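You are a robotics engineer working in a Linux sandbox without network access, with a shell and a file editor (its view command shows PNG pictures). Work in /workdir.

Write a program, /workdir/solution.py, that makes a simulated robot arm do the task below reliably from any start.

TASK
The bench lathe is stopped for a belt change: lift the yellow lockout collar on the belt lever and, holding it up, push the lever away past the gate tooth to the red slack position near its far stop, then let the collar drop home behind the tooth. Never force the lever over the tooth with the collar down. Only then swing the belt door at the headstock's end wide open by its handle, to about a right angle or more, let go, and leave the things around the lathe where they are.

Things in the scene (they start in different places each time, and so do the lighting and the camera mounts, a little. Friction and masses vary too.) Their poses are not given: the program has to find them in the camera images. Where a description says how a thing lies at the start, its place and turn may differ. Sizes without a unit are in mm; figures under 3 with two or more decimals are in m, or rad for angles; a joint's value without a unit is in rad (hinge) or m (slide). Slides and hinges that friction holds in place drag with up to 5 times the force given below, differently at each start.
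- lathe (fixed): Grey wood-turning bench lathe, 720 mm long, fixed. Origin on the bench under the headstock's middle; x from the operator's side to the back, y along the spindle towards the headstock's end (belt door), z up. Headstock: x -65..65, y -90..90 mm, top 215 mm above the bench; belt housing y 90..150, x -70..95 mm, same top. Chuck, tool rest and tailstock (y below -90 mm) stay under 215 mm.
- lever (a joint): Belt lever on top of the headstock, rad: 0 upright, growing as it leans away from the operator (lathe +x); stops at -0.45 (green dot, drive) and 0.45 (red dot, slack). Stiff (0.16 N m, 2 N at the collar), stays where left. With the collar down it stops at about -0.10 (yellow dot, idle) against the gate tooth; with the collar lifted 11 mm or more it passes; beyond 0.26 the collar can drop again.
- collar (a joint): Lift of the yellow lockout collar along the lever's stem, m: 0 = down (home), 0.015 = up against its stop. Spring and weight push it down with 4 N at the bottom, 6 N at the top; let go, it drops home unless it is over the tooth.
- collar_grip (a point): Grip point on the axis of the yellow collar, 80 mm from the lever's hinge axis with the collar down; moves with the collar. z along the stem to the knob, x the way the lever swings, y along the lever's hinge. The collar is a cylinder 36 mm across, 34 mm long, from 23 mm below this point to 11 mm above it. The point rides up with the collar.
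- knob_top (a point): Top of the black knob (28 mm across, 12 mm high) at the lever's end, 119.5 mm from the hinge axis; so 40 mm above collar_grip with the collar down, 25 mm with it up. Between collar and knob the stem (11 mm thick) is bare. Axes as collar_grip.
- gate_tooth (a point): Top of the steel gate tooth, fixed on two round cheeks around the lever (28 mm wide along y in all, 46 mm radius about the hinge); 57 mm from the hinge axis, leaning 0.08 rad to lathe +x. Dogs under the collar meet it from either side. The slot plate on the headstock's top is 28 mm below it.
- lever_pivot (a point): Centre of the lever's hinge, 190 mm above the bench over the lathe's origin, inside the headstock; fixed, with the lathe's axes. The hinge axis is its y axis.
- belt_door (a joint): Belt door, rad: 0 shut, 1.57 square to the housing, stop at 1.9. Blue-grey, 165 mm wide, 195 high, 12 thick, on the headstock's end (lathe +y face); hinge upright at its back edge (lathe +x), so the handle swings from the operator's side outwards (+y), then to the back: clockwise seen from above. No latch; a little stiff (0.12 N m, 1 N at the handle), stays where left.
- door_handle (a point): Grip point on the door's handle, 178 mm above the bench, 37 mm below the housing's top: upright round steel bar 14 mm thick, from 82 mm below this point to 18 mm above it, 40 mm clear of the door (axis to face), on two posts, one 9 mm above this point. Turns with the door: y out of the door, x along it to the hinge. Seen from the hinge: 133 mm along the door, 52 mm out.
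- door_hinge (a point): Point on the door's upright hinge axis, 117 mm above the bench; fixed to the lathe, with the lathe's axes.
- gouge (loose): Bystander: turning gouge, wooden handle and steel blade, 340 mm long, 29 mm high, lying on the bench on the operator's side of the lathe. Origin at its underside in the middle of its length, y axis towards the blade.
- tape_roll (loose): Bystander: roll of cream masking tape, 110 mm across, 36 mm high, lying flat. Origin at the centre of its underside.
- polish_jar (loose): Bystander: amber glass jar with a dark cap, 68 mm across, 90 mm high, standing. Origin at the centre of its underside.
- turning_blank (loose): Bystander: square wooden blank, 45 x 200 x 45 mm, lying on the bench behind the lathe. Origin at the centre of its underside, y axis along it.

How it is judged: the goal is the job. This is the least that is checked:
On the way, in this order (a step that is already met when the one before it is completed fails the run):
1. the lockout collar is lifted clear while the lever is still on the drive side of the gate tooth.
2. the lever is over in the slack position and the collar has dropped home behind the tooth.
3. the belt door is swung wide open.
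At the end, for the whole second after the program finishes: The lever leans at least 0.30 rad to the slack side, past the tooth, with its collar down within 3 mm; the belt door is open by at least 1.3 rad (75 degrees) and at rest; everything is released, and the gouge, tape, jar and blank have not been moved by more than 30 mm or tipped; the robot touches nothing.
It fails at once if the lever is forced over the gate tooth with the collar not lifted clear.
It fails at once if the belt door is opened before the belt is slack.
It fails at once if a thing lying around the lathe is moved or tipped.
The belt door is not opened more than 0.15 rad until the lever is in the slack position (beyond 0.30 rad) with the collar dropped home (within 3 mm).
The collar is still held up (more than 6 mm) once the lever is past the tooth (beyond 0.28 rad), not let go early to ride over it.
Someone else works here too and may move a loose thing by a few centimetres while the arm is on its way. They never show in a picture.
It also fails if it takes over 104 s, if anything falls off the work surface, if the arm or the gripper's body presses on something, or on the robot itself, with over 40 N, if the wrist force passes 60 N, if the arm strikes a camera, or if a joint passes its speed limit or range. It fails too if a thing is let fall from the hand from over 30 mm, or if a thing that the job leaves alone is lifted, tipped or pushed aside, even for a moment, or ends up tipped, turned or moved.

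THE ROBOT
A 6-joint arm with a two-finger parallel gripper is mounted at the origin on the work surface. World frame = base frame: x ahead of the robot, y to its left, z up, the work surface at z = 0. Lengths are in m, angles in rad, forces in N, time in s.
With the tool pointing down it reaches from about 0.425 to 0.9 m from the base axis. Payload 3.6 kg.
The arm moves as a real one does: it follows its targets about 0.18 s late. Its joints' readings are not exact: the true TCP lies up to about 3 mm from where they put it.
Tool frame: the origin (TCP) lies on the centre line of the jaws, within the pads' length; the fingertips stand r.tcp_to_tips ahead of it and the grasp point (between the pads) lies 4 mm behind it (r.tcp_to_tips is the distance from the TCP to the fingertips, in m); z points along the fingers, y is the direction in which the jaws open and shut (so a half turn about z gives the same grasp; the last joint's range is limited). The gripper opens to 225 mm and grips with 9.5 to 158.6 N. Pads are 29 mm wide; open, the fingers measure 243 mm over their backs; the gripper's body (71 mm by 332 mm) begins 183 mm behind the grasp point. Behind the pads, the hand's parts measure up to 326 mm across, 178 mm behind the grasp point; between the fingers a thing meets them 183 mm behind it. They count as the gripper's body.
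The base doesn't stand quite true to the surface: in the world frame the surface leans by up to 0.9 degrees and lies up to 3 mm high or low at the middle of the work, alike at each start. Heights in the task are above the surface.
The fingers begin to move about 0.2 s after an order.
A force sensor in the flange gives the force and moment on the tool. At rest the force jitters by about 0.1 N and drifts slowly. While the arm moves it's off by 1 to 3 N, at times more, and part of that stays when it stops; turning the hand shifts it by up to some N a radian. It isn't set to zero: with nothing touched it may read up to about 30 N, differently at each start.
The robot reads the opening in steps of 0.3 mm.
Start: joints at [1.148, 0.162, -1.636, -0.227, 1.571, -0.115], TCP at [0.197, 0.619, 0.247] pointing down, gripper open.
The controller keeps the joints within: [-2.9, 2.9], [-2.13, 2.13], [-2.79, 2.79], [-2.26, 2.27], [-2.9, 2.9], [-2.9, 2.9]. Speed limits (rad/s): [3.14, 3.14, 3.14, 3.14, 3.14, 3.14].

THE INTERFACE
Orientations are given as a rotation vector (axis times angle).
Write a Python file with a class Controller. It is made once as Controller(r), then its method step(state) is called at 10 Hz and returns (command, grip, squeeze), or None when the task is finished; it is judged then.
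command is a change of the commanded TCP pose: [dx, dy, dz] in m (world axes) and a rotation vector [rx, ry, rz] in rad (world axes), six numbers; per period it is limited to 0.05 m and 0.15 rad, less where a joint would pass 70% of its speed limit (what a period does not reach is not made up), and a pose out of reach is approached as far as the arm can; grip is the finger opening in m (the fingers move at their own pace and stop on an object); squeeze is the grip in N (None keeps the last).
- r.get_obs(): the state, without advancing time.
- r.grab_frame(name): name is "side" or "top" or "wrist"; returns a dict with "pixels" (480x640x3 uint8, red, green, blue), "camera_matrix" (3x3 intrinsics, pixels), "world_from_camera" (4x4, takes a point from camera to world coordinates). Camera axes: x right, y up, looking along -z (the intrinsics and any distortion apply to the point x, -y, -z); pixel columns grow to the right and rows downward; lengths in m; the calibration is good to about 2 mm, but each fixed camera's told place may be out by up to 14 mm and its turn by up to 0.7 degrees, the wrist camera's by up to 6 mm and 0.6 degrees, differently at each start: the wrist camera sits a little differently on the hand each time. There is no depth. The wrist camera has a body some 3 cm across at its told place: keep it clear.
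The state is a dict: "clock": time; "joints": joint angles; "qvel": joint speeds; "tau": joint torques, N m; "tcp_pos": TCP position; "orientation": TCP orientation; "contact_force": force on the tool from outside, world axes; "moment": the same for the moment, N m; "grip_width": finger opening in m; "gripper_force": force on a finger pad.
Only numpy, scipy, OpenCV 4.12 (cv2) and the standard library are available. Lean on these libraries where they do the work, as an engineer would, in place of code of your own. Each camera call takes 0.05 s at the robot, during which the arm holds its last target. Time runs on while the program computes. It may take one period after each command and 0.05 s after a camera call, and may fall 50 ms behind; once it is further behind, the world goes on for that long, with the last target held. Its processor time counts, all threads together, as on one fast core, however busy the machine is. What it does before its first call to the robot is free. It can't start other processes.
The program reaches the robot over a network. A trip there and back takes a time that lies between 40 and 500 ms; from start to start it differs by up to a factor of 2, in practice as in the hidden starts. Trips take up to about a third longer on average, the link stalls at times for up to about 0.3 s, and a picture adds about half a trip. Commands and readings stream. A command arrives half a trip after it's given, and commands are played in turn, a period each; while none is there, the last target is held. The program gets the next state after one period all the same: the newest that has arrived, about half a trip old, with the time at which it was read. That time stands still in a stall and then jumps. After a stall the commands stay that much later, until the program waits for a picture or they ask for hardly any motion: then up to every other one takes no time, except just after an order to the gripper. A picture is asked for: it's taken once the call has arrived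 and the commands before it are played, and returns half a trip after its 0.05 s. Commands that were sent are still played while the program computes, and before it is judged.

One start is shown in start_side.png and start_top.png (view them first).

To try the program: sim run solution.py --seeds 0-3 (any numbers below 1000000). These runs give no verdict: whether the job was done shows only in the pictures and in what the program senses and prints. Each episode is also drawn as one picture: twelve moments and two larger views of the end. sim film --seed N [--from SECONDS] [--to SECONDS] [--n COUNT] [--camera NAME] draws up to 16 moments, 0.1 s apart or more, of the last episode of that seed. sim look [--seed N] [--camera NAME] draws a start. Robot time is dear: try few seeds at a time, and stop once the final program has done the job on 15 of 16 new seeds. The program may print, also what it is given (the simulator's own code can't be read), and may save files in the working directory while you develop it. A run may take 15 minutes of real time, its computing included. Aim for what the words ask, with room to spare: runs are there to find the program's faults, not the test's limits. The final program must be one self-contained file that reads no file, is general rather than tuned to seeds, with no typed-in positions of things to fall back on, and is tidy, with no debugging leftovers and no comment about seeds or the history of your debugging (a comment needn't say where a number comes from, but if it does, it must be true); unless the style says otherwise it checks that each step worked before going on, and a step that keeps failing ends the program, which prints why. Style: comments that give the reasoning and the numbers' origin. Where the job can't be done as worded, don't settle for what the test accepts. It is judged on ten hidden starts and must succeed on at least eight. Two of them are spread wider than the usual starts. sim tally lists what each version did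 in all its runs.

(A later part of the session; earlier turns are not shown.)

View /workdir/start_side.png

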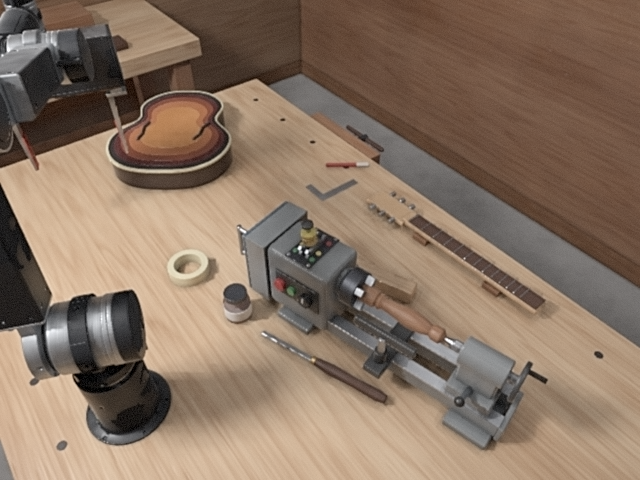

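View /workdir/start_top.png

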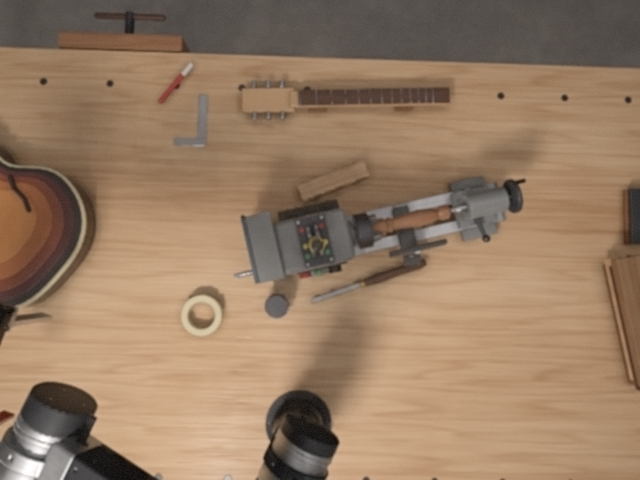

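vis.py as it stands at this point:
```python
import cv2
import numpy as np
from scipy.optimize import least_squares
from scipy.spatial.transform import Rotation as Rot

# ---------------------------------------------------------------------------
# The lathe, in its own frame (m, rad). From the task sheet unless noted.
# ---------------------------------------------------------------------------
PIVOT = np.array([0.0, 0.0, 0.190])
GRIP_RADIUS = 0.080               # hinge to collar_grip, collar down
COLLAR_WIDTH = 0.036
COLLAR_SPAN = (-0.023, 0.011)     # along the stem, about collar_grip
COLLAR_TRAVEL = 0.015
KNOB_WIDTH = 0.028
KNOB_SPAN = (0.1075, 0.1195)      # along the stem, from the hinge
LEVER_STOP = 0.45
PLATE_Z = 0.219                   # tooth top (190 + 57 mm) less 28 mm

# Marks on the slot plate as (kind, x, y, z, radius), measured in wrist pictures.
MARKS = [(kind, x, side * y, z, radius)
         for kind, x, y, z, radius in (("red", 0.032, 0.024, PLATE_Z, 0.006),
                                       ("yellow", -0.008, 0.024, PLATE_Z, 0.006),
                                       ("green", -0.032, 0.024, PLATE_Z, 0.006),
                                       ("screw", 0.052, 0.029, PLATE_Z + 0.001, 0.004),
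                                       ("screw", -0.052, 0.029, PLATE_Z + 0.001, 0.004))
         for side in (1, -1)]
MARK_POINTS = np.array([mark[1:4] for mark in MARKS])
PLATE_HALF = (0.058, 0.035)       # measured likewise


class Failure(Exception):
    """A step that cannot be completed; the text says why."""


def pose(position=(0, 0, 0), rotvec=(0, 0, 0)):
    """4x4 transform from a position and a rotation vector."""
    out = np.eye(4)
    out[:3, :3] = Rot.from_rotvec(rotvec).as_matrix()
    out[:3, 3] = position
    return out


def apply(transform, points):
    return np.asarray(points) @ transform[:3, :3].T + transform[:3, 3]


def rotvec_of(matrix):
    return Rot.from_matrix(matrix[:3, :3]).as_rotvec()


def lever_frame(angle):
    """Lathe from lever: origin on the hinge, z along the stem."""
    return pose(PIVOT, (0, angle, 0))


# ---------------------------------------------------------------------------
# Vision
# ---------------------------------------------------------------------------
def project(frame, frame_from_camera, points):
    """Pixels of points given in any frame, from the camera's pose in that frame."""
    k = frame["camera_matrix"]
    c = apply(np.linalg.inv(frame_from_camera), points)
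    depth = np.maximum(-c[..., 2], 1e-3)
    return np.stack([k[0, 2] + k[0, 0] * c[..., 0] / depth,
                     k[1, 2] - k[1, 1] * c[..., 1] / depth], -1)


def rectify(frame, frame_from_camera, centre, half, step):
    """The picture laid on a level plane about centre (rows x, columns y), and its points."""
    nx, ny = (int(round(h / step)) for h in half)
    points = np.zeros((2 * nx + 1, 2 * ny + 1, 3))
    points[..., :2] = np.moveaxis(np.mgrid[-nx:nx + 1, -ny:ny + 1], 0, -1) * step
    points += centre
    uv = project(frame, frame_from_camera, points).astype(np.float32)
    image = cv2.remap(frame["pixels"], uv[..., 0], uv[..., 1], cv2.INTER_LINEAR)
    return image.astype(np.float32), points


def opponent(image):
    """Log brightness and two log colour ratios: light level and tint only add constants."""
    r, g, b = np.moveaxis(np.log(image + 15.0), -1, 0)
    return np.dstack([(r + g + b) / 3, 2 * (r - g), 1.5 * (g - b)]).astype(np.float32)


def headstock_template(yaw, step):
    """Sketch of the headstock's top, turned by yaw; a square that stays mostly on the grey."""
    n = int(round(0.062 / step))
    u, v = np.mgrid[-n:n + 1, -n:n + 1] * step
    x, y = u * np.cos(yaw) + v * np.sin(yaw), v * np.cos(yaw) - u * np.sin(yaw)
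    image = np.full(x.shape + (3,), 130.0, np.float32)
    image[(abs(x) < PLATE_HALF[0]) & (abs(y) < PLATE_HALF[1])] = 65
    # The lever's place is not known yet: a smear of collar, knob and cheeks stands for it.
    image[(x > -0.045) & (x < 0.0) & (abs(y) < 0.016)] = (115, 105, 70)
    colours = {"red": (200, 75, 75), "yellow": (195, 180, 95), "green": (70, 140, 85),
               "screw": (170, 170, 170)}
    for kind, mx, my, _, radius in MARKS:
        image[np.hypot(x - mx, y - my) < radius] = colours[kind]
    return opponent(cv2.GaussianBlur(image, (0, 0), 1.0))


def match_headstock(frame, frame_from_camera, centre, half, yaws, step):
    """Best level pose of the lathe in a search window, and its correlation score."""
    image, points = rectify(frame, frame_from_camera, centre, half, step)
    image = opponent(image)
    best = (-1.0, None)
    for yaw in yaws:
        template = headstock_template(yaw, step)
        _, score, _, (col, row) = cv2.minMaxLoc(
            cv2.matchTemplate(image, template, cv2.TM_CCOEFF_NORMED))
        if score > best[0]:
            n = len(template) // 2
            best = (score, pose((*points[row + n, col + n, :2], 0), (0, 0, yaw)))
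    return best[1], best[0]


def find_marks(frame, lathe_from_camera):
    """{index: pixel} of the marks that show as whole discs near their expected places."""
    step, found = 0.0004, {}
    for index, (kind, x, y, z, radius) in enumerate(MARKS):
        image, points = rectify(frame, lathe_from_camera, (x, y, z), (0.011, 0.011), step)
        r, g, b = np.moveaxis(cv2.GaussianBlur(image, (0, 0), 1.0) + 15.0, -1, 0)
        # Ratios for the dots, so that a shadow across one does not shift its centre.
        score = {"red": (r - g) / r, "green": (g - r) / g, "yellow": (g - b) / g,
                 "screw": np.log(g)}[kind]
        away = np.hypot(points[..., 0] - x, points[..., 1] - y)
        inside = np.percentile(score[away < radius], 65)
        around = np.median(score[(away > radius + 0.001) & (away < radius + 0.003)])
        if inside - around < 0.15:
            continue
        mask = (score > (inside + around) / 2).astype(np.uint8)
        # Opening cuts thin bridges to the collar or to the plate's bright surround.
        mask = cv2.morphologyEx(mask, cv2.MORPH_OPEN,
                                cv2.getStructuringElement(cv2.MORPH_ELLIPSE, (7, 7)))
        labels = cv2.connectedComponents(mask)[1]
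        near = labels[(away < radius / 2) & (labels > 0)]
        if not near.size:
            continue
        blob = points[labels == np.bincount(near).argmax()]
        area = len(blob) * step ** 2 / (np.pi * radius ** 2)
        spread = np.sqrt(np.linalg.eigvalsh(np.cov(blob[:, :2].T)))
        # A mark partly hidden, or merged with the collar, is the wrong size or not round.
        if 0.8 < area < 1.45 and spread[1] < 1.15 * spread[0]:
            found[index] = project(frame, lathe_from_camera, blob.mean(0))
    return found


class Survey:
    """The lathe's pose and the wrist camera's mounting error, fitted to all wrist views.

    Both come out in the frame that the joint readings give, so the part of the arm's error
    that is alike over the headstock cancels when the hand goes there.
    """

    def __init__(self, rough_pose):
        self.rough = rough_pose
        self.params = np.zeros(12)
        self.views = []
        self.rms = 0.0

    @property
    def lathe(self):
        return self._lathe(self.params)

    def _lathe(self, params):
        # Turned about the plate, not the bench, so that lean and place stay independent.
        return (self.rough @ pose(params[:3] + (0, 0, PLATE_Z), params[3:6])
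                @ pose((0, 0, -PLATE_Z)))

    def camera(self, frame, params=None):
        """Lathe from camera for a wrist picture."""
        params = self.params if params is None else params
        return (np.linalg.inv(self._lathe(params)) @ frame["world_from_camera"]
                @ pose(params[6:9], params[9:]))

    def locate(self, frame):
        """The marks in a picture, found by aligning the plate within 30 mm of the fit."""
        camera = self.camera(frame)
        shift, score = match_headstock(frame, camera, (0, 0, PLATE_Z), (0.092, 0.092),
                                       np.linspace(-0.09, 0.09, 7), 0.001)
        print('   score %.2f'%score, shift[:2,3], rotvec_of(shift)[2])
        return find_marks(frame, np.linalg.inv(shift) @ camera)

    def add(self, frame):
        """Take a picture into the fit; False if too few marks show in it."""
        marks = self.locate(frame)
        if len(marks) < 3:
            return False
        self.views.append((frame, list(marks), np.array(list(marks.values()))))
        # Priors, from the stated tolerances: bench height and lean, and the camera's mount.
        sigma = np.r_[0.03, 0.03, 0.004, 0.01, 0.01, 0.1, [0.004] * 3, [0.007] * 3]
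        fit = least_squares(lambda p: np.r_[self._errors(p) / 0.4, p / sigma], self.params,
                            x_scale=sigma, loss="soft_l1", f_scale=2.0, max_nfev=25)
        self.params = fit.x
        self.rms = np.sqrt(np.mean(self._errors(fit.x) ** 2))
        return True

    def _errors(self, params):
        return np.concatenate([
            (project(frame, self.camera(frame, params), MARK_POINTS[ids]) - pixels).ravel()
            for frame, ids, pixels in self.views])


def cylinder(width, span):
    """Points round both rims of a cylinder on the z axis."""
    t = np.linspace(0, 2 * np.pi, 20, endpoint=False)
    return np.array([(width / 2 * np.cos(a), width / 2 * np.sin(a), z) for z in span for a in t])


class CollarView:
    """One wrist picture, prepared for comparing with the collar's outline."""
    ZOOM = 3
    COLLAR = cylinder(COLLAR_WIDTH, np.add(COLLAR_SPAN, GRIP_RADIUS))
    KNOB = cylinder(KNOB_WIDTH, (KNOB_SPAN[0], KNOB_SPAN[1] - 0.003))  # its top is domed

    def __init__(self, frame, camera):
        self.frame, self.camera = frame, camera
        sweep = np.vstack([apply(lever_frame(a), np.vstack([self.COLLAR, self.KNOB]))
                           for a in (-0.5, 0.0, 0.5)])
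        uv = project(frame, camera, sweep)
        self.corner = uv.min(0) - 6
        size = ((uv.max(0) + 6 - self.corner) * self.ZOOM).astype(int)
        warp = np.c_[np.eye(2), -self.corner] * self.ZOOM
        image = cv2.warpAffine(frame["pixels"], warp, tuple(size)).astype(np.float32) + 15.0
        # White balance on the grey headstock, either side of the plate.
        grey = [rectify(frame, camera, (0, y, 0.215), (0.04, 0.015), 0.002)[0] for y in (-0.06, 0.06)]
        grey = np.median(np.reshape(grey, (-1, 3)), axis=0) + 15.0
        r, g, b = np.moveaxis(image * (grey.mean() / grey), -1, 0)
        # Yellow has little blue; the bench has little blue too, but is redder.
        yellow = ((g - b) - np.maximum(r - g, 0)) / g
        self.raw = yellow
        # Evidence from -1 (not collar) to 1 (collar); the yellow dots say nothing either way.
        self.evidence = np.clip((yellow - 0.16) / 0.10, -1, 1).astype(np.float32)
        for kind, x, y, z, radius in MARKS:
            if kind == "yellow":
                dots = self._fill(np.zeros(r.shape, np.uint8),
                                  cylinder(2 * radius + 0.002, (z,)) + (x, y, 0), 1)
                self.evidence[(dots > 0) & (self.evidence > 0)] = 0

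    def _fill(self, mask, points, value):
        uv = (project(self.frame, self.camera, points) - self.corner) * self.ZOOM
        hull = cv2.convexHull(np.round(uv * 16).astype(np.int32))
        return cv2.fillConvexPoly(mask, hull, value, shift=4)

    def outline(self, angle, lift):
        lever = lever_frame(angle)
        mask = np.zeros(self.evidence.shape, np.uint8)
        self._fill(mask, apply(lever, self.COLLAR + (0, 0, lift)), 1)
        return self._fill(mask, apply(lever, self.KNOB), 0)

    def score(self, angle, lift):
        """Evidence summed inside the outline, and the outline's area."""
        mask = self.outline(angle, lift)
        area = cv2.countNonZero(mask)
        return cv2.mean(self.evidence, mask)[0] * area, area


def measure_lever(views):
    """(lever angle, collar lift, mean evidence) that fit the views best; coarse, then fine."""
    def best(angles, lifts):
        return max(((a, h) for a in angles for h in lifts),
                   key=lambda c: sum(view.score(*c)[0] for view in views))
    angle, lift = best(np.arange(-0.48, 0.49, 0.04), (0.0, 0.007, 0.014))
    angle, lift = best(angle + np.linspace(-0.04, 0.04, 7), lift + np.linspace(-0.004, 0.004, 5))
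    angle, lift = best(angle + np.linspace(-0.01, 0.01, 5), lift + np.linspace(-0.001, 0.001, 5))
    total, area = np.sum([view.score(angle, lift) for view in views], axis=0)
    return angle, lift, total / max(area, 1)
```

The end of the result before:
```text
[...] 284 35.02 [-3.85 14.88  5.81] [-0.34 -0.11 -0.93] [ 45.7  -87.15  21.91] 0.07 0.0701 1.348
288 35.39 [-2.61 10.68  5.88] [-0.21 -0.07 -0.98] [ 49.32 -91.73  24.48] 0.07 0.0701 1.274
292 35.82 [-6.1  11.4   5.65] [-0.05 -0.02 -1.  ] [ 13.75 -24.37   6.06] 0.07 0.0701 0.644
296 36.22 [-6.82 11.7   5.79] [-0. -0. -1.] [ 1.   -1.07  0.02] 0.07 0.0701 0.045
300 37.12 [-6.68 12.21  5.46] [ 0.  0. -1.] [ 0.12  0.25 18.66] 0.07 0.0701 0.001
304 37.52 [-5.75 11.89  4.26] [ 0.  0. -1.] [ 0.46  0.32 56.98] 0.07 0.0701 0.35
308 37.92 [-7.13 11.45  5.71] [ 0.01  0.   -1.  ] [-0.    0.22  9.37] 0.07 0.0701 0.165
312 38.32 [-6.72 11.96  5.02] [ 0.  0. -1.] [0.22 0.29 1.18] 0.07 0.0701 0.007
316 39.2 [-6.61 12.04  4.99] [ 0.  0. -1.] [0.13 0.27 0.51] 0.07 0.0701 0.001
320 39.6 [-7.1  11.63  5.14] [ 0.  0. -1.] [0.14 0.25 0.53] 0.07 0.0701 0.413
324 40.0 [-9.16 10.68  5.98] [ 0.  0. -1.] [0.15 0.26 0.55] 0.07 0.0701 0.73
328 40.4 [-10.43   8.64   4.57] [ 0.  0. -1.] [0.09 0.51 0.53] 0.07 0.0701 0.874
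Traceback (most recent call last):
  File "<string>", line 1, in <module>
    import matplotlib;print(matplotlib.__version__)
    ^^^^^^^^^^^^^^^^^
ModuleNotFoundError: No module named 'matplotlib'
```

```bash
cd /workdir; python3 - <<'E'
s=open('vis.py').read()
s=s.replace('("yellow", -0.008, 0.024,','("yellow", -0.008, 0.0234,').replace("PLATE_Z + 0.001,","PLATE_Z + 0.0013,")
s=s.replace("        print('   score %.2f'%score, shift[:2,3], rotvec_of(shift)[2])\n","").replace("shift, score = match","shift, _ = match").replace("        self.raw = yellow\n","")
open('vis.py','w').write(s)
E
cat > exp.py <<'E'
import pickle
np.set_printoptions(precision=4,suppress=True,linewidth=170)
HINGE=np.array([.095,.1515,.178]);HANDLE=np.array([-.133,.052,0])
FLIP=pose(rotvec=(np.pi,0,0))
def hover(x,y,z,yaw=0,tilt=0): return pose((x,y,z),(0,0,yaw))@pose(rotvec=(0,tilt,0))@FLIP
class Controller:
    def __init__(s,r):
        s.r=r; o=r.get_obs(); s.T=pose(o['tcp_pos'],o['orientation']); s.g=0.225; s.sq=25
        s.log=[]; s.F=[]; s.gen=s.run(); s.tag='';s.b=np.zeros(3)
    def step(s,st):
        s.st=st; s.log.append((st,s.T.copy(),s.g,s.tag))
        try: c=next(s.gen,None)
        except Failure as e: print(e);c=None
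        if c is None: pickle.dump((s.log,s.F,s.S),open('d/exp.pk','wb'))
        return c
    def f(s): return Rot.from_rotvec(s.st['orientation']).inv().apply(s.st['contact_force'])-s.b
    def go(s,T):
        if np.linalg.norm(s.f())>40 and s.b.any(): raise Failure('force')
        c=np.r_[T[:3,3]-s.T[:3,3],rotvec_of(T[:3,:3]@s.T[:3,:3].T)]; s.T=T
        return c,s.g,s.sq
    def move(s,T,v=.3,w=1.2):
        A=s.T; d=rotvec_of(T[:3,:3]@A[:3,:3].T); dp=T[:3,3]-A[:3,3]
        n=int(max(np.linalg.norm(dp)/v,np.linalg.norm(d)/w)*15)+3
        for i in range(1,n+1):
            u=i/n;u=u*u*(3-2*u); M=pose(rotvec=u*d)@A;M[:3,3]=A[:3,3]+u*dp; yield s.go(M)
    def wait(s,n):
        for i in range(n): yield s.go(s.T)
    def snap(s,add=True):
        yield from s.wait(6)
        f=s.r.grab_frame('wrist'); s.F.append(f)
        if add: print(s.S.add(f),s.S.views[-1][1],round(s.S.rms,2),s.S.params*1e3)
    def run(s):
        f=s.r.grab_frame('top')
        T,sc=match_headstock(f,f['world_from_camera'],(.58,0,PLATE_Z),(.36,.5),np.arange(-.9,.91,.06),.002)
        s.S=S=Survey(T)
        M=s.T.copy();M[2,3]=.37; yield from s.move(M)
        for h in (hover(0,0,.36,1.57),hover(0,0,.36,0),hover(0,0,.36,-1.57),hover(0,0,.33,0),hover(0.02,0,.3,0,.3),hover(-.02,0,.3,0,-.4)):
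            yield from s.move(S.lathe@h); yield from s.snap()
        a,h,q=measure_lever([CollarView(v[0],S.camera(v[0])) for v in S.views]);print(a,h,q)
        lean=-.1
        def hand(a,lift,y=0): return S.lathe@lever_frame(a)@pose((0,y,.074+lift),(0,lean,0))@pose((0,0,-.004))@FLIP
        s.g=.06; yield from s.move(hand(a,.03));yield from s.move(hand(a,0),v=.05);yield from s.wait(15)
        s.b=s.f(); s.tag='close'; s.g=0; yield from s.wait(15)
        s.tag='side'
        for y in(.001,0,-.001,0):
            yield s.go(hand(a,0,y)); yield from s.wait(8)
        s.tag='lift'
        for l in np.arange(.0005,.0186,.0005): yield s.go(hand(a,l))
        yield from s.wait(20); yield from s.snap(False)
        s.tag='swing'
        for b in np.linspace(a,.43,45): yield s.go(hand(b,l))
        yield from s.wait(10); yield from s.snap(False); s.tag='open';s.g=.1; yield from s.wait(12); s.tag='';s.b*=0
        yield from s.move(S.lathe@hover(0,0,.35));s.g=.06
        yield from s.move(S.lathe@hover(-.038,.203,.35)); yield from s.snap()
        print(measure_lever([CollarView(s.F[-1],S.camera(s.F[-1]))]))
        def door(a,z=0,x=0): return S.lathe@pose(HINGE,(0,0,-a))@pose(HANDLE+(x,0,z-.012))@pose(rotvec=(0,0,np.pi/2))@FLIP
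        yield from s.move(door(0,.08));yield from s.move(door(0),v=.1);yield from s.wait(10)
        s.b=s.f(); s.tag='dclose'; s.g=0; yield from s.wait(15)
        s.tag='door'
        for u in np.linspace(0,1,70): yield s.go(door(1.62*u*u*(3-2*u)))
        yield from s.wait(10); s.tag='dopen';s.g=.05; yield from s.wait(12); s.tag=''
        yield from s.move(door(1.62,.12)); yield from s.snap(False)
E
cat vis.py exp.py > dev.py; sed -i "s/pickle.dump((s.log,s.F,s.S)/pickle.dump((s.log,s.F,s.S.lathe,s.S.params)/" dev.py; sim run dev.py --seeds 1
cat > t4.py <<'E'
import pickle,numpy as np
from scipy.spatial.transform import Rotation as Rot
np.set_printoptions(precision=1,suppress=True,linewidth=170)
L,F,lathe,par=pickle.load(open('d/exp.pk','rb'))
last=''
for i,(s,T,g,tag) in enumerate(L):
    R=Rot.from_rotvec(s['orientation']);f=R.inv().apply(s['contact_force'])
    if tag and not last:b=f
    last=tag
    if tag and i%2==0:
        p=(s['tcp_pos']-lathe[:3,3])@lathe[:3,:3];q=p-[0,0,.19]
        print(tag,round(s['clock'],1),f-b,R.inv().apply(s['tcp_pos']-T[:3,3])*1e3,'r %.1f a %.3f y %.1f'%(np.hypot(q[0],q[2])*1e3,np.arctan2(q[0],q[2]),q[1]*1e3),round(s['grip_width']*1e3,1),round(s['gripper_force'],1))
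E
python3 t4.py
```

```text
seed 1: ran (65.85 s, 0.97 s of it while the program computed)
  peaks (forces smoothed over 0.04 s; joint_speed as a share of its limit): {'wrist_N': 32.05, 'joint_speed': 0.49}
  printed:
    True [0, 1, 2, 7, 8] 0.16 [ -1.7168 -21.7652  -0.8311   1.1552   1.3176  25.6947   0.0313   0.1869   0.889   -0.3487  -0.6251  -0.2599]
    True [0, 1, 2, 6, 7, 8, 9] 0.15 [  3.5257 -18.1087  -1.126    0.9914   1.9557  25.6388   3.3956   2.3572   1.6486   2.9912  -4.8719  -0.3255]
    True [0, 1, 5, 6, 7, 9] 0.17 [  3.4021 -18.2841  -1.1485   1.5497   2.4558  22.6719   3.9252   2.0057   1.6537   3.264   -3.7573  -3.1575]
    True [0, 1, 2, 3, 6, 7, 8, 9] 0.17 [  3.4107 -18.2629  -1.2371   2.7201   3.6327  22.8984   4.5547   1.6752   1.6668   4.0704  -2.3659  -2.7122]
    True [0, 1, 2, 6, 7, 8] 0.17 [  3.4124 -18.2598  -1.3763   6.6471   5.55    22.4291   4.622    1.48     1.4347   4.5843  -2.1992  -3.2481]
    True [0, 1, 6, 7, 8, 9] 0.17 [  3.4028 -18.2662  -1.8552   7.9311   5.1312  20.6689   4.7061   2.2292   0.7873   3.0582  -1.9846  -4.4824]
    -0.4 -0.0005 0.530914980385242
    True [0, 2, 6, 8, 9] 0.16 [  3.3512 -18.3145  -1.8522   8.8588   3.7721   9.7495   5.9834   2.0472   0.4662   3.0096   0.9389 -15.1342]
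    (np.float64(0.4616666666666662), np.float64(-0.002), np.float64(0.7163202158580686))
seed 1 drawn, picture: /workdir/pics/film_3_1.png
1 run
close 24.2 [0. 0. 0.] [ 0.5 -0.2 -0.4] r 70.4 a -0.387 y 0.0 60.1 0.0
close 24.4 [ 0.1 -0.   0.3] [ 0.4 -0.2 -0.4] r 70.4 a -0.387 y 0.0 60.1 0.0
close 24.6 [ 0.1 -0.   0.3] [ 0.5 -0.2 -0.4] r 70.4 a -0.387 y -0.0 60.1 0.0
close 24.8 [ 0.3 -0.3 -0.1] [ 0.4 -0.2 -0.4] r 70.4 a -0.387 y 0.0 39.9 0.0
close 25.0 [2.3 0.9 2.1] [ 0.4  0.  -0.4] r 70.5 a -0.388 y -0.3 35.7 25.0
close 25.2 [2.2 1.  2.2] [ 0.4  0.1 -0.4] r 70.5 a -0.388 y -0.3 35.7 25.0
close 25.4 [2.2 0.9 2.1] [ 0.4  0.  -0.4] r 70.5 a -0.388 y -0.2 35.7 25.0
close 25.6 [2.2 0.9 2. ] [ 0.4  0.  -0.4] r 70.5 a -0.388 y -0.2 35.7 25.0
side 25.8 [2.2 1.1 2.1] [ 0.4  1.  -0.4] r 70.5 a -0.388 y -0.2 35.7 25.0
side 26.0 [2.2 1.  2.1] [ 0.4  1.  -0.4] r 70.5 a -0.388 y -0.3 35.7 25.0
side 26.2 [2.8 5.6 0.8] [ 0.4  0.9 -0.4] r 70.5 a -0.388 y -0.1 35.7 25.0
side 26.4 [3.  6.  0.7] [ 0.4  0.9 -0.4] r 70.4 a -0.388 y -0.1 35.7 25.0
side 26.6 [2.7 6.  0.8] [ 0.4 -0.1 -0.4] r 70.5 a -0.388 y -0.1 35.7 25.0
side 26.8 [2.9 5.9 0.7] [ 0.4 -0.1 -0.4] r 70.5 a -0.388 y -0.1 35.7 25.0
side 27.0 [3.  6.  0.6] [ 0.4 -0.1 -0.4] r 70.5 a -0.388 y -0.1 35.7 25.0
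side 27.2 [3.  5.9 0.6] [ 0.4 -0.1 -0.4] r 70.5 a -0.388 y -0.1 35.7 25.0
side 27.4 [3.  5.8 0.6] [ 0.4 -0.1 -0.4] r 70.5 a -0.388 y -0.2 35.7 25.0
side 27.6 [3.  6.  0.8] [ 0.4 -1.1 -0.4] r 70.4 a -0.388 y -0.1 35.7 25.0
side 27.8 [3.  5.9 0.5] [ 0.4 -1.1 -0.4] r 70.4 a -0.388 y -0.1 35.7 25.0
side 28.0 [2.9 5.9 0.7] [ 0.4 -1.1 -0.4] r 70.5 a -0.387 y -0.1 35.7 25.0
side 28.2 [2.9 6.  0.6] [ 0.4 -1.1 -0.4] r 70.5 a -0.388 y -0.1 35.7 25.0
side 28.4 [3.2 6.1 0.7] [ 0.4 -0.1 -0.4] r 70.5 a -0.388 y -0.1 35.7 25.0
side 28.6 [3.  5.9 0.7] [ 0.4 -0.1 -0.4] r 70.5 a -0.388 y -0.1 35.7 25.0
side 28.8 [3.  6.  0.6] [ 0.4 -0.1 -0.4] r 70.5 a -0.388 y -0.1 35.7 25.0
side 29.0 [3.1 6.  0.4] [ 0.4 -0.1 -0.4] r 70.5 a -0.388 y -0.1 35.7 25.0
side 29.2 [3.  5.8 0.9] [ 0.4 -0.1 -0.4] r 70.5 a -0.388 y -0.1 35.7 25.0
lift 29.4 [3.1 5.9 0.8] [ 0.3 -0.1  0.6] r 70.5 a -0.388 y -0.1 35.7 25.0
lift 29.6 [3.1 6.1 0.8] [ 0.2 -0.1  1.6] r 70.5 a -0.388 y -0.1 35.7 25.0
lift 29.8 [2.9 5.8 0.7] [ 0.1 -0.1  2.6] r 70.5 a -0.388 y -0.1 35.7 25.0
lift 30.0 [2.8 6.1 0.6] [-0.  -0.1  3.6] r 70.5 a -0.388 y -0.1 35.7 25.0
lift 30.2 [ 6.2 10.2 -6.7] [-0.3 -0.2  4.6] r 70.4 a -0.391 y -0.0 35.7 25.0
lift 30.4 [ 8.6 16.   0.6] [-1.5 -0.3  5.4] r 70.5 a -0.406 y 0.0 35.7 25.0
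lift 30.6 [ 8.2 19.5  4.5] [-2.7 -0.4  6.2] r 70.6 a -0.423 y 0.1 35.7 25.0
lift 30.8 [ 8.3 21.5  5.4] [-3.8 -0.4  6.8] r 71.0 a -0.437 y 0.2 35.7 25.0
lift 31.0 [ 7.1 20.   5.6] [-4.  -0.4  7. ] r 71.7 a -0.440 y 0.1 35.7 25.0
lift 31.2 [ 7.4 19.3  5.5] [-4.  -0.4  7. ] r 72.8 a -0.439 y 0.1 35.7 25.0
lift 31.4 [ 7.7 19.   5.5] [-4.1 -0.4  7. ] r 73.7 a -0.439 y 0.1 35.7 25.0
lift 31.6 [ 7.4 18.8  5.9] [-4.2 -0.4  7.2] r 74.5 a -0.440 y 0.1 35.7 25.0
lift 31.8 [ 7.6 18.   5.9] [-4.2 -0.3  7.1] r 75.6 a -0.440 y 0.1 35.7 25.0
lift 32.0 [ 7.7 17.6  6.3] [-4.3 -0.3  7.2] r 76.5 a -0.441 y 0.1 35.7 25.0
lift 32.2 [ 7.1 17.4  6.1] [-4.5 -0.3  7.3] r 77.4 a -0.443 y 0.1 35.7 25.0
lift 32.4 [ 7.2 16.4  6.6] [-4.6 -0.3  7.4] r 78.3 a -0.443 y 0.1 35.7 25.0
lift 32.6 [ 7.  16.3  6.7] [-4.6 -0.3  7.5] r 79.2 a -0.443 y 0.1 35.7 25.0
lift 32.8 [ 6.9 15.9  6.7] [-4.8 -0.3  7.6] r 80.1 a -0.445 y 0.0 35.7 25.0
lift 33.0 [ 7.1 15.4  6.7] [-4.8 -0.3  7.1] r 81.1 a -0.444 y 0.0 35.7 25.0
lift 33.2 [ 7.1 15.2  6.6] [-4.8 -0.3  6.2] r 82.0 a -0.445 y 0.0 35.7 25.0
lift 33.4 [ 6.7 14.9  6.8] [-4.8 -0.3  5.5] r 82.7 a -0.446 y 0.0 35.7 25.0
lift 33.6 [ 6.6 15.   6.8] [-4.9 -0.3  5.4] r 82.8 a -0.447 y -0.0 35.7 25.0
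lift 33.8 [ 6.6 15.   7.2] [-4.9 -0.3  5.4] r 82.8 a -0.446 y -0.0 35.7 25.0
lift 34.0 [ 6.8 15.   7.4] [-4.9 -0.3  5.4] r 82.8 a -0.446 y 0.0 35.7 25.0
lift 34.2 [ 6.6 15.   6.9] [-4.9 -0.3  5.4] r 82.8 a -0.447 y 0.0 35.7 25.0
lift 34.4 [ 6.6 15.1  7.2] [-4.9 -0.3  5.4] r 82.8 a -0.446 y 0.0 35.7 25.0
lift 34.6 [ 6.7 15.1  7.1] [-4.9 -0.3  5.4] r 82.8 a -0.447 y -0.0 35.7 25.0
lift 34.8 [ 6.6 15.1  7. ] [-4.9 -0.3  5.4] r 82.8 a -0.446 y -0.0 35.7 25.0
lift 35.0 [ 6.6 15.1  7. ] [-4.9 -0.3  5.4] r 82.8 a -0.447 y -0.0 35.7 25.0
lift 35.2 [ 6.6 15.   7. ] [-4.9 -0.3  5.4] r 82.8 a -0.447 y 0.0 35.7 25.0
lift 35.4 [ 6.8 15.2  7. ] [-4.9 -0.3  5.4] r 82.8 a -0.446 y 0.0 35.7 25.0
swing 36.1 [ 6.6 15.1  6.9] [-4.9 -0.3  5.4] r 82.8 a -0.446 y 0.0 35.7 25.0
swing 36.3 [ 6.6 15.2  6.9] [-8.2 -0.3  5. ] r 82.8 a -0.446 y 0.0 35.7 25.0
swing 36.5 [ 2.8 12.9  7. ] [-11.4  -0.2   4.5] r 82.9 a -0.446 y -0.0 35.7 25.0
swing 36.7 [-4.   7.5  6.7] [-13.1  -0.1   3. ] r 84.1 a -0.429 y -0.1 35.7 25.0
swing 36.9 [-4.6  6.4  6.6] [-12.6  -0.    2.3] r 84.8 a -0.384 y -0.2 35.7 25.0
swing 37.1 [-4.3  6.6  7.3] [-12.5   0.    2.6] r 84.5 a -0.345 y -0.2 35.7 25.0
swing 37.3 [-4.   6.1  6.8] [-12.6   0.1   2.7] r 84.3 a -0.309 y -0.2 35.7 25.0
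swing 37.5 [-3.8  6.1  7.8] [-12.2   0.1   3.1] r 84.1 a -0.266 y -0.2 35.7 25.0
swing 37.7 [-3.6  5.5  7.9] [-12.2   0.2   3.2] r 83.9 a -0.228 y -0.3 35.7 25.0
swing 37.9 [-4.1  5.3  7.1] [-11.9   0.2   3.4] r 83.7 a -0.187 y -0.3 35.7 25.0
swing 38.1 [-3.7  5.8  7.7] [-12.1   0.3   3.5] r 83.6 a -0.152 y -0.3 35.7 25.0
swing 38.3 [-3.5  5.8  7.5] [-12.1   0.3   3.6] r 83.4 a -0.113 y -0.3 35.7 25.0
swing 38.5 [-2.8  5.3  8.1] [-11.9   0.3   3.8] r 83.3 a -0.073 y -0.3 35.7 25.0
swing 38.7 [-3.7  5.   7.8] [-11.8   0.4   3.8] r 83.2 a -0.034 y -0.3 35.7 25.0
swing 38.9 [-3.4  4.8  8.9] [-11.6   0.4   4. ] r 83.1 a 0.006 y -0.3 35.7 25.0
swing 39.1 [-3.6  4.5  8.7] [-11.    0.4   4.1] r 83.1 a 0.050 y -0.3 35.7 25.0
swing 39.3 [-3.3  3.4  8.8] [-11.    0.5   4.1] r 83.0 a 0.089 y -0.3 35.7 25.0
swing 39.5 [-3.   4.3  8.5] [-10.6   0.5   4.1] r 83.0 a 0.132 y -0.3 35.7 25.0
swing 39.7 [-2.7  3.4  8.6] [-10.5   0.5   4.1] r 83.0 a 0.171 y -0.3 35.7 25.0
swing 39.9 [-3.5  3.8  8.9] [-11.7   0.6   3.8] r 83.1 a 0.194 y -0.3 35.7 25.0
swing 40.1 [-1.6  3.7  8.9] [-10.    0.6   4.1] r 83.1 a 0.252 y -0.3 35.7 25.0
swing 40.3 [-2.3  3.8  8.6] [-10.2   0.7   3.7] r 83.4 a 0.286 y -0.3 35.7 25.0
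swing 40.5 [-1.8  3.5  9.7] [-10.1   0.7   3.6] r 83.5 a 0.326 y -0.3 35.7 25.0
swing 40.7 [-1.2  3.5  9.4] [-6.5  0.8  4.1] r 83.7 a 0.367 y -0.3 35.7 25.0
swing 40.9 [-1.3  3.8  8.1] [-2.8  0.8  4.3] r 83.9 a 0.409 y -0.3 35.7 25.0
swing 41.1 [-0.2  3.8  8.7] [-1.   0.8  4.7] r 83.7 a 0.431 y -0.3 35.7 25.0
swing 41.3 [-1.3  3.4  8.7] [-0.8  0.8  4.5] r 84.0 a 0.432 y -0.3 35.7 25.0
swing 41.5 [-1.5  3.4  8.7] [-0.7  0.8  4.4] r 84.1 a 0.433 y -0.3 35.7 25.0
swing 41.7 [-1.5  3.4  8.8] [-0.7  0.8  4.4] r 84.1 a 0.433 y -0.3 35.7 25.0
swing 41.9 [-1.3  3.2  9. ] [-0.7  0.8  4.4] r 84.1 a 0.433 y -0.3 35.7 25.0
swing 42.1 [-1.5  3.5  8.7] [-0.7  0.8  4.4] r 84.0 a 0.433 y -0.3 35.7 25.0
open 42.9 [-1.4  3.5  9. ] [-0.7  0.8  4.4] r 84.1 a 0.433 y -0.3 35.7 25.0
open 43.1 [-1.3  3.4  8.8] [-0.7  0.8  4.4] r 84.1 a 0.433 y -0.3 35.7 25.0
open 43.3 [6.6 0.  4.3] [-0.1  0.6  3. ] r 85.5 a 0.439 y -0.1 46.0 0.0
open 43.5 [7.2 0.5 4. ] [0.1 0.7 0.4] r 88.2 a 0.437 y -0.2 74.8 0.0
open 43.7 [7.2 0.5 4.4] [ 0.1  0.  -0.3] r 88.9 a 0.437 y 0.5 98.3 0.0
open 43.9 [7.3 0.7 4.5] [ 0.1 -0.2 -0.6] r 89.1 a 0.436 y 0.7 100.0 0.0
dclose 51.8 [0. 0. 0.] [ 0.2  0.2 -0.5] r 44.5 a -2.127 y 203.7 60.1 0.0
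dclose 52.0 [0.  0.2 0.1] [ 0.2  0.2 -0.5] r 44.5 a -2.127 y 203.7 60.1 0.0
dclose 52.2 [-0.3  0.3  0. ] [ 0.2  0.2 -0.5] r 44.5 a -2.126 y 203.7 60.1 0.0
dclose 52.4 [-0.2  0.2  0.5] [ 0.2  0.2 -0.5] r 44.5 a -2.127 y 203.7 39.9 0.0
dclose 52.6 [-0.3 -9.6 -8.5] [ 0.2  0.2 -0.5] r 44.5 a -2.126 y 203.7 14.1 9.0
dclose 52.8 [  2.9 -13.  -18.5] [ 0.8  0.1 -0.4] r 44.7 a -2.128 y 204.3 13.6 25.0
dclose 53.0 [  3.1 -13.  -18.4] [ 0.8  0.1 -0.4] r 44.7 a -2.128 y 204.3 13.6 25.0
dclose 53.2 [  3.  -13.1 -18.6] [ 0.9  0.1 -0.4] r 44.6 a -2.128 y 204.4 13.6 25.0
door 53.4 [  3.  -13.1 -18.4] [ 0.7  0.1 -0.4] r 44.6 a -2.128 y 204.3 13.6 25.0
door 53.6 [  3.1 -13.1 -18.3] [-0.4 -0.3 -0.4] r 44.6 a -2.128 y 204.3 13.6 25.0
door 53.8 [  3.2 -13.1 -18.4] [-2.4 -1.2 -0.4] r 44.7 a -2.128 y 204.3 13.6 25.0
door 54.0 [-1.4 -1.8 -7.6] [-4.8 -2.3 -0.4] r 44.5 a -2.129 y 204.8 13.6 25.0
door 54.2 [ -2.6  -0.1 -16.6] [-7.  -3.3 -0.4] r 43.9 a -2.138 y 206.4 13.6 25.0
door 54.4 [ -4.1   3.6 -24.2] [-9.1 -4.3 -0.4] r 43.1 a -2.151 y 208.9 13.6 25.0
door 54.6 [ -5.    4.3 -23.8] [-11.2  -5.2  -0.4] r 41.9 a -2.171 y 212.1 13.6 25.0
door 54.8 [ -3.9   4.3 -24. ] [-12.7  -6.   -0.4] r 40.1 a -2.201 y 216.4 13.6 25.0
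door 55.0 [ -3.8   3.8 -23.7] [-14.4  -6.8  -0.4] r 38.1 a -2.239 y 220.9 13.6 25.1
door 55.2 [ -3.5   2.6 -23.7] [-15.6  -7.3  -0.5] r 35.5 a -2.297 y 226.5 13.6 25.1
door 55.4 [ -3.2   2.1 -23.9] [-17.5  -8.3  -0.5] r 33.0 a -2.364 y 231.6 13.6 25.1
door 55.6 [ -2.3   1.2 -24.2] [-18.8  -9.   -0.6] r 30.2 a -2.465 y 237.5 13.6 25.1
door 55.8 [ -3.3  -1.  -23. ] [-19.3  -9.2  -0.6] r 27.0 a -2.622 y 244.1 13.6 25.1
door 56.0 [ -2.   -0.5 -21.2] [-19.6  -9.3  -0.6] r 24.6 a -2.844 y 250.8 13.6 25.1
door 56.2 [ -2.9   2.  -20.9] [-19.6  -9.3  -0.7] r 23.4 a -3.132 y 257.4 13.6 25.1
door 56.4 [ -3.6   3.9 -19.7] [-20.4  -9.7  -0.7] r 24.3 a 2.867 y 263.1 13.6 25.1
door 56.6 [ -4.7   6.  -18.3] [-20.5  -9.6  -0.7] r 27.6 a 2.583 y 268.9 13.6 25.1
door 56.8 [ -3.9   8.4 -18. ] [-21.1  -9.9  -0.7] r 32.5 a 2.374 y 273.9 13.6 25.1
door 57.0 [ -5.3   9.9 -18.1] [-20.8  -9.7  -0.8] r 39.4 a 2.206 y 278.8 13.6 25.1
door 57.2 [ -3.4  10.6 -17.1] [-21.1  -9.8  -0.8] r 46.7 a 2.095 y 282.7 13.6 25.1
door 57.4 [ -3.9  12.5 -17.3] [-22.  -10.3  -0.8] r 53.9 a 2.019 y 285.8 13.6 25.1
door 57.6 [ -4.7  13.8 -17. ] [-21.7 -10.   -0.8] r 62.7 a 1.953 y 288.7 13.6 25.1
door 57.8 [ -4.1  16.2 -17.4] [-19.8  -8.8  -0.8] r 73.2 a 1.896 y 291.1 13.6 25.1
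door 58.0 [ -4.8  15.7 -17.1] [-19.1  -8.4  -0.7] r 82.3 a 1.859 y 292.5 13.6 25.1
door 58.2 [ -4.3  15.6 -17.4] [-18.4  -8.   -0.7] r 91.2 a 1.830 y 293.3 13.6 25.1
door 58.4 [ -3.   17.6 -18.4] [-17.8  -7.6  -0.7] r 99.6 a 1.808 y 293.4 13.6 25.1
door 58.6 [ -3.3  20.1 -18. ] [-17.1  -7.2  -0.6] r 107.7 a 1.791 y 293.1 13.6 25.1
door 58.8 [ -3.9  22.5 -18.4] [-16.2  -6.7  -0.6] r 115.2 a 1.776 y 292.3 13.6 25.1
door 59.0 [ -6.3  26.6 -18.2] [-14.6  -5.9  -0.5] r 122.9 a 1.764 y 291.1 13.6 25.1
door 59.2 [ -5.9  31.2 -19.7] [-13.   -5.1  -0.5] r 129.8 a 1.754 y 289.7 13.6 25.1
door 59.4 [ -6.8  31.2 -20.6] [-11.6  -4.3  -0.4] r 135.6 a 1.746 y 288.2 13.6 25.1
door 59.6 [ -5.6  31.5 -20.5] [-9.3 -3.3 -0.4] r 141.4 a 1.739 y 286.4 13.6 25.1
door 59.8 [ -5.9  32.3 -20.5] [-7.4 -2.4 -0.3] r 145.9 a 1.734 y 284.8 13.6 25.1
door 60.0 [ -5.5  32.9 -20.6] [-5.5 -1.5 -0.3] r 149.3 a 1.730 y 283.5 13.6 25.1
door 60.2 [ -5.6  32.9 -21.1] [-3.  -0.4 -0.3] r 152.3 a 1.727 y 282.3 13.6 25.1
door 60.4 [ -5.2  33.2 -20.9] [-1.1  0.4 -0.3] r 154.2 a 1.725 y 281.5 13.6 25.1
door 60.6 [ -5.6  33.  -21.1] [-0.2  0.7 -0.3] r 155.1 a 1.724 y 281.1 13.6 25.1
door 60.8 [ -5.5  33.1 -21. ] [ 0.   0.8 -0.3] r 155.3 a 1.724 y 281.0 13.6 25.1
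door 61.0 [ -5.3  33.1 -21. ] [ 0.   0.8 -0.2] r 155.3 a 1.724 y 281.0 13.6 25.1
door 61.2 [ -5.5  33.3 -20.9] [ 0.   0.8 -0.2] r 155.3 a 1.724 y 281.0 13.6 25.1
dopen 61.4 [ -5.5  33.1 -21.1] [ 0.   0.8 -0.3] r 155.3 a 1.724 y 281.0 13.6 25.1
dopen 61.6 [ -5.4  33.  -20.9] [ 0.   0.8 -0.3] r 155.3 a 1.724 y 281.0 13.6 25.1
dopen 61.8 [4.2 9.9 0.4] [-0.4 -1.8  0.8] r 155.1 a 1.732 y 283.6 19.9 0.0
dopen 62.0 [ 4.3 11.5  0.6] [-1.6 -2.3  2.1] r 154.2 a 1.741 y 284.1 44.9 0.0
dopen 62.2 [ 4.4 11.7  0.3] [-0.4 -2.1  0.3] r 155.1 a 1.728 y 283.9 49.9 0.0
dopen 62.4 [ 4.  11.4  0.8] [ 0.  -1.  -0.2] r 155.4 a 1.725 y 282.7 50.1 0.0
```

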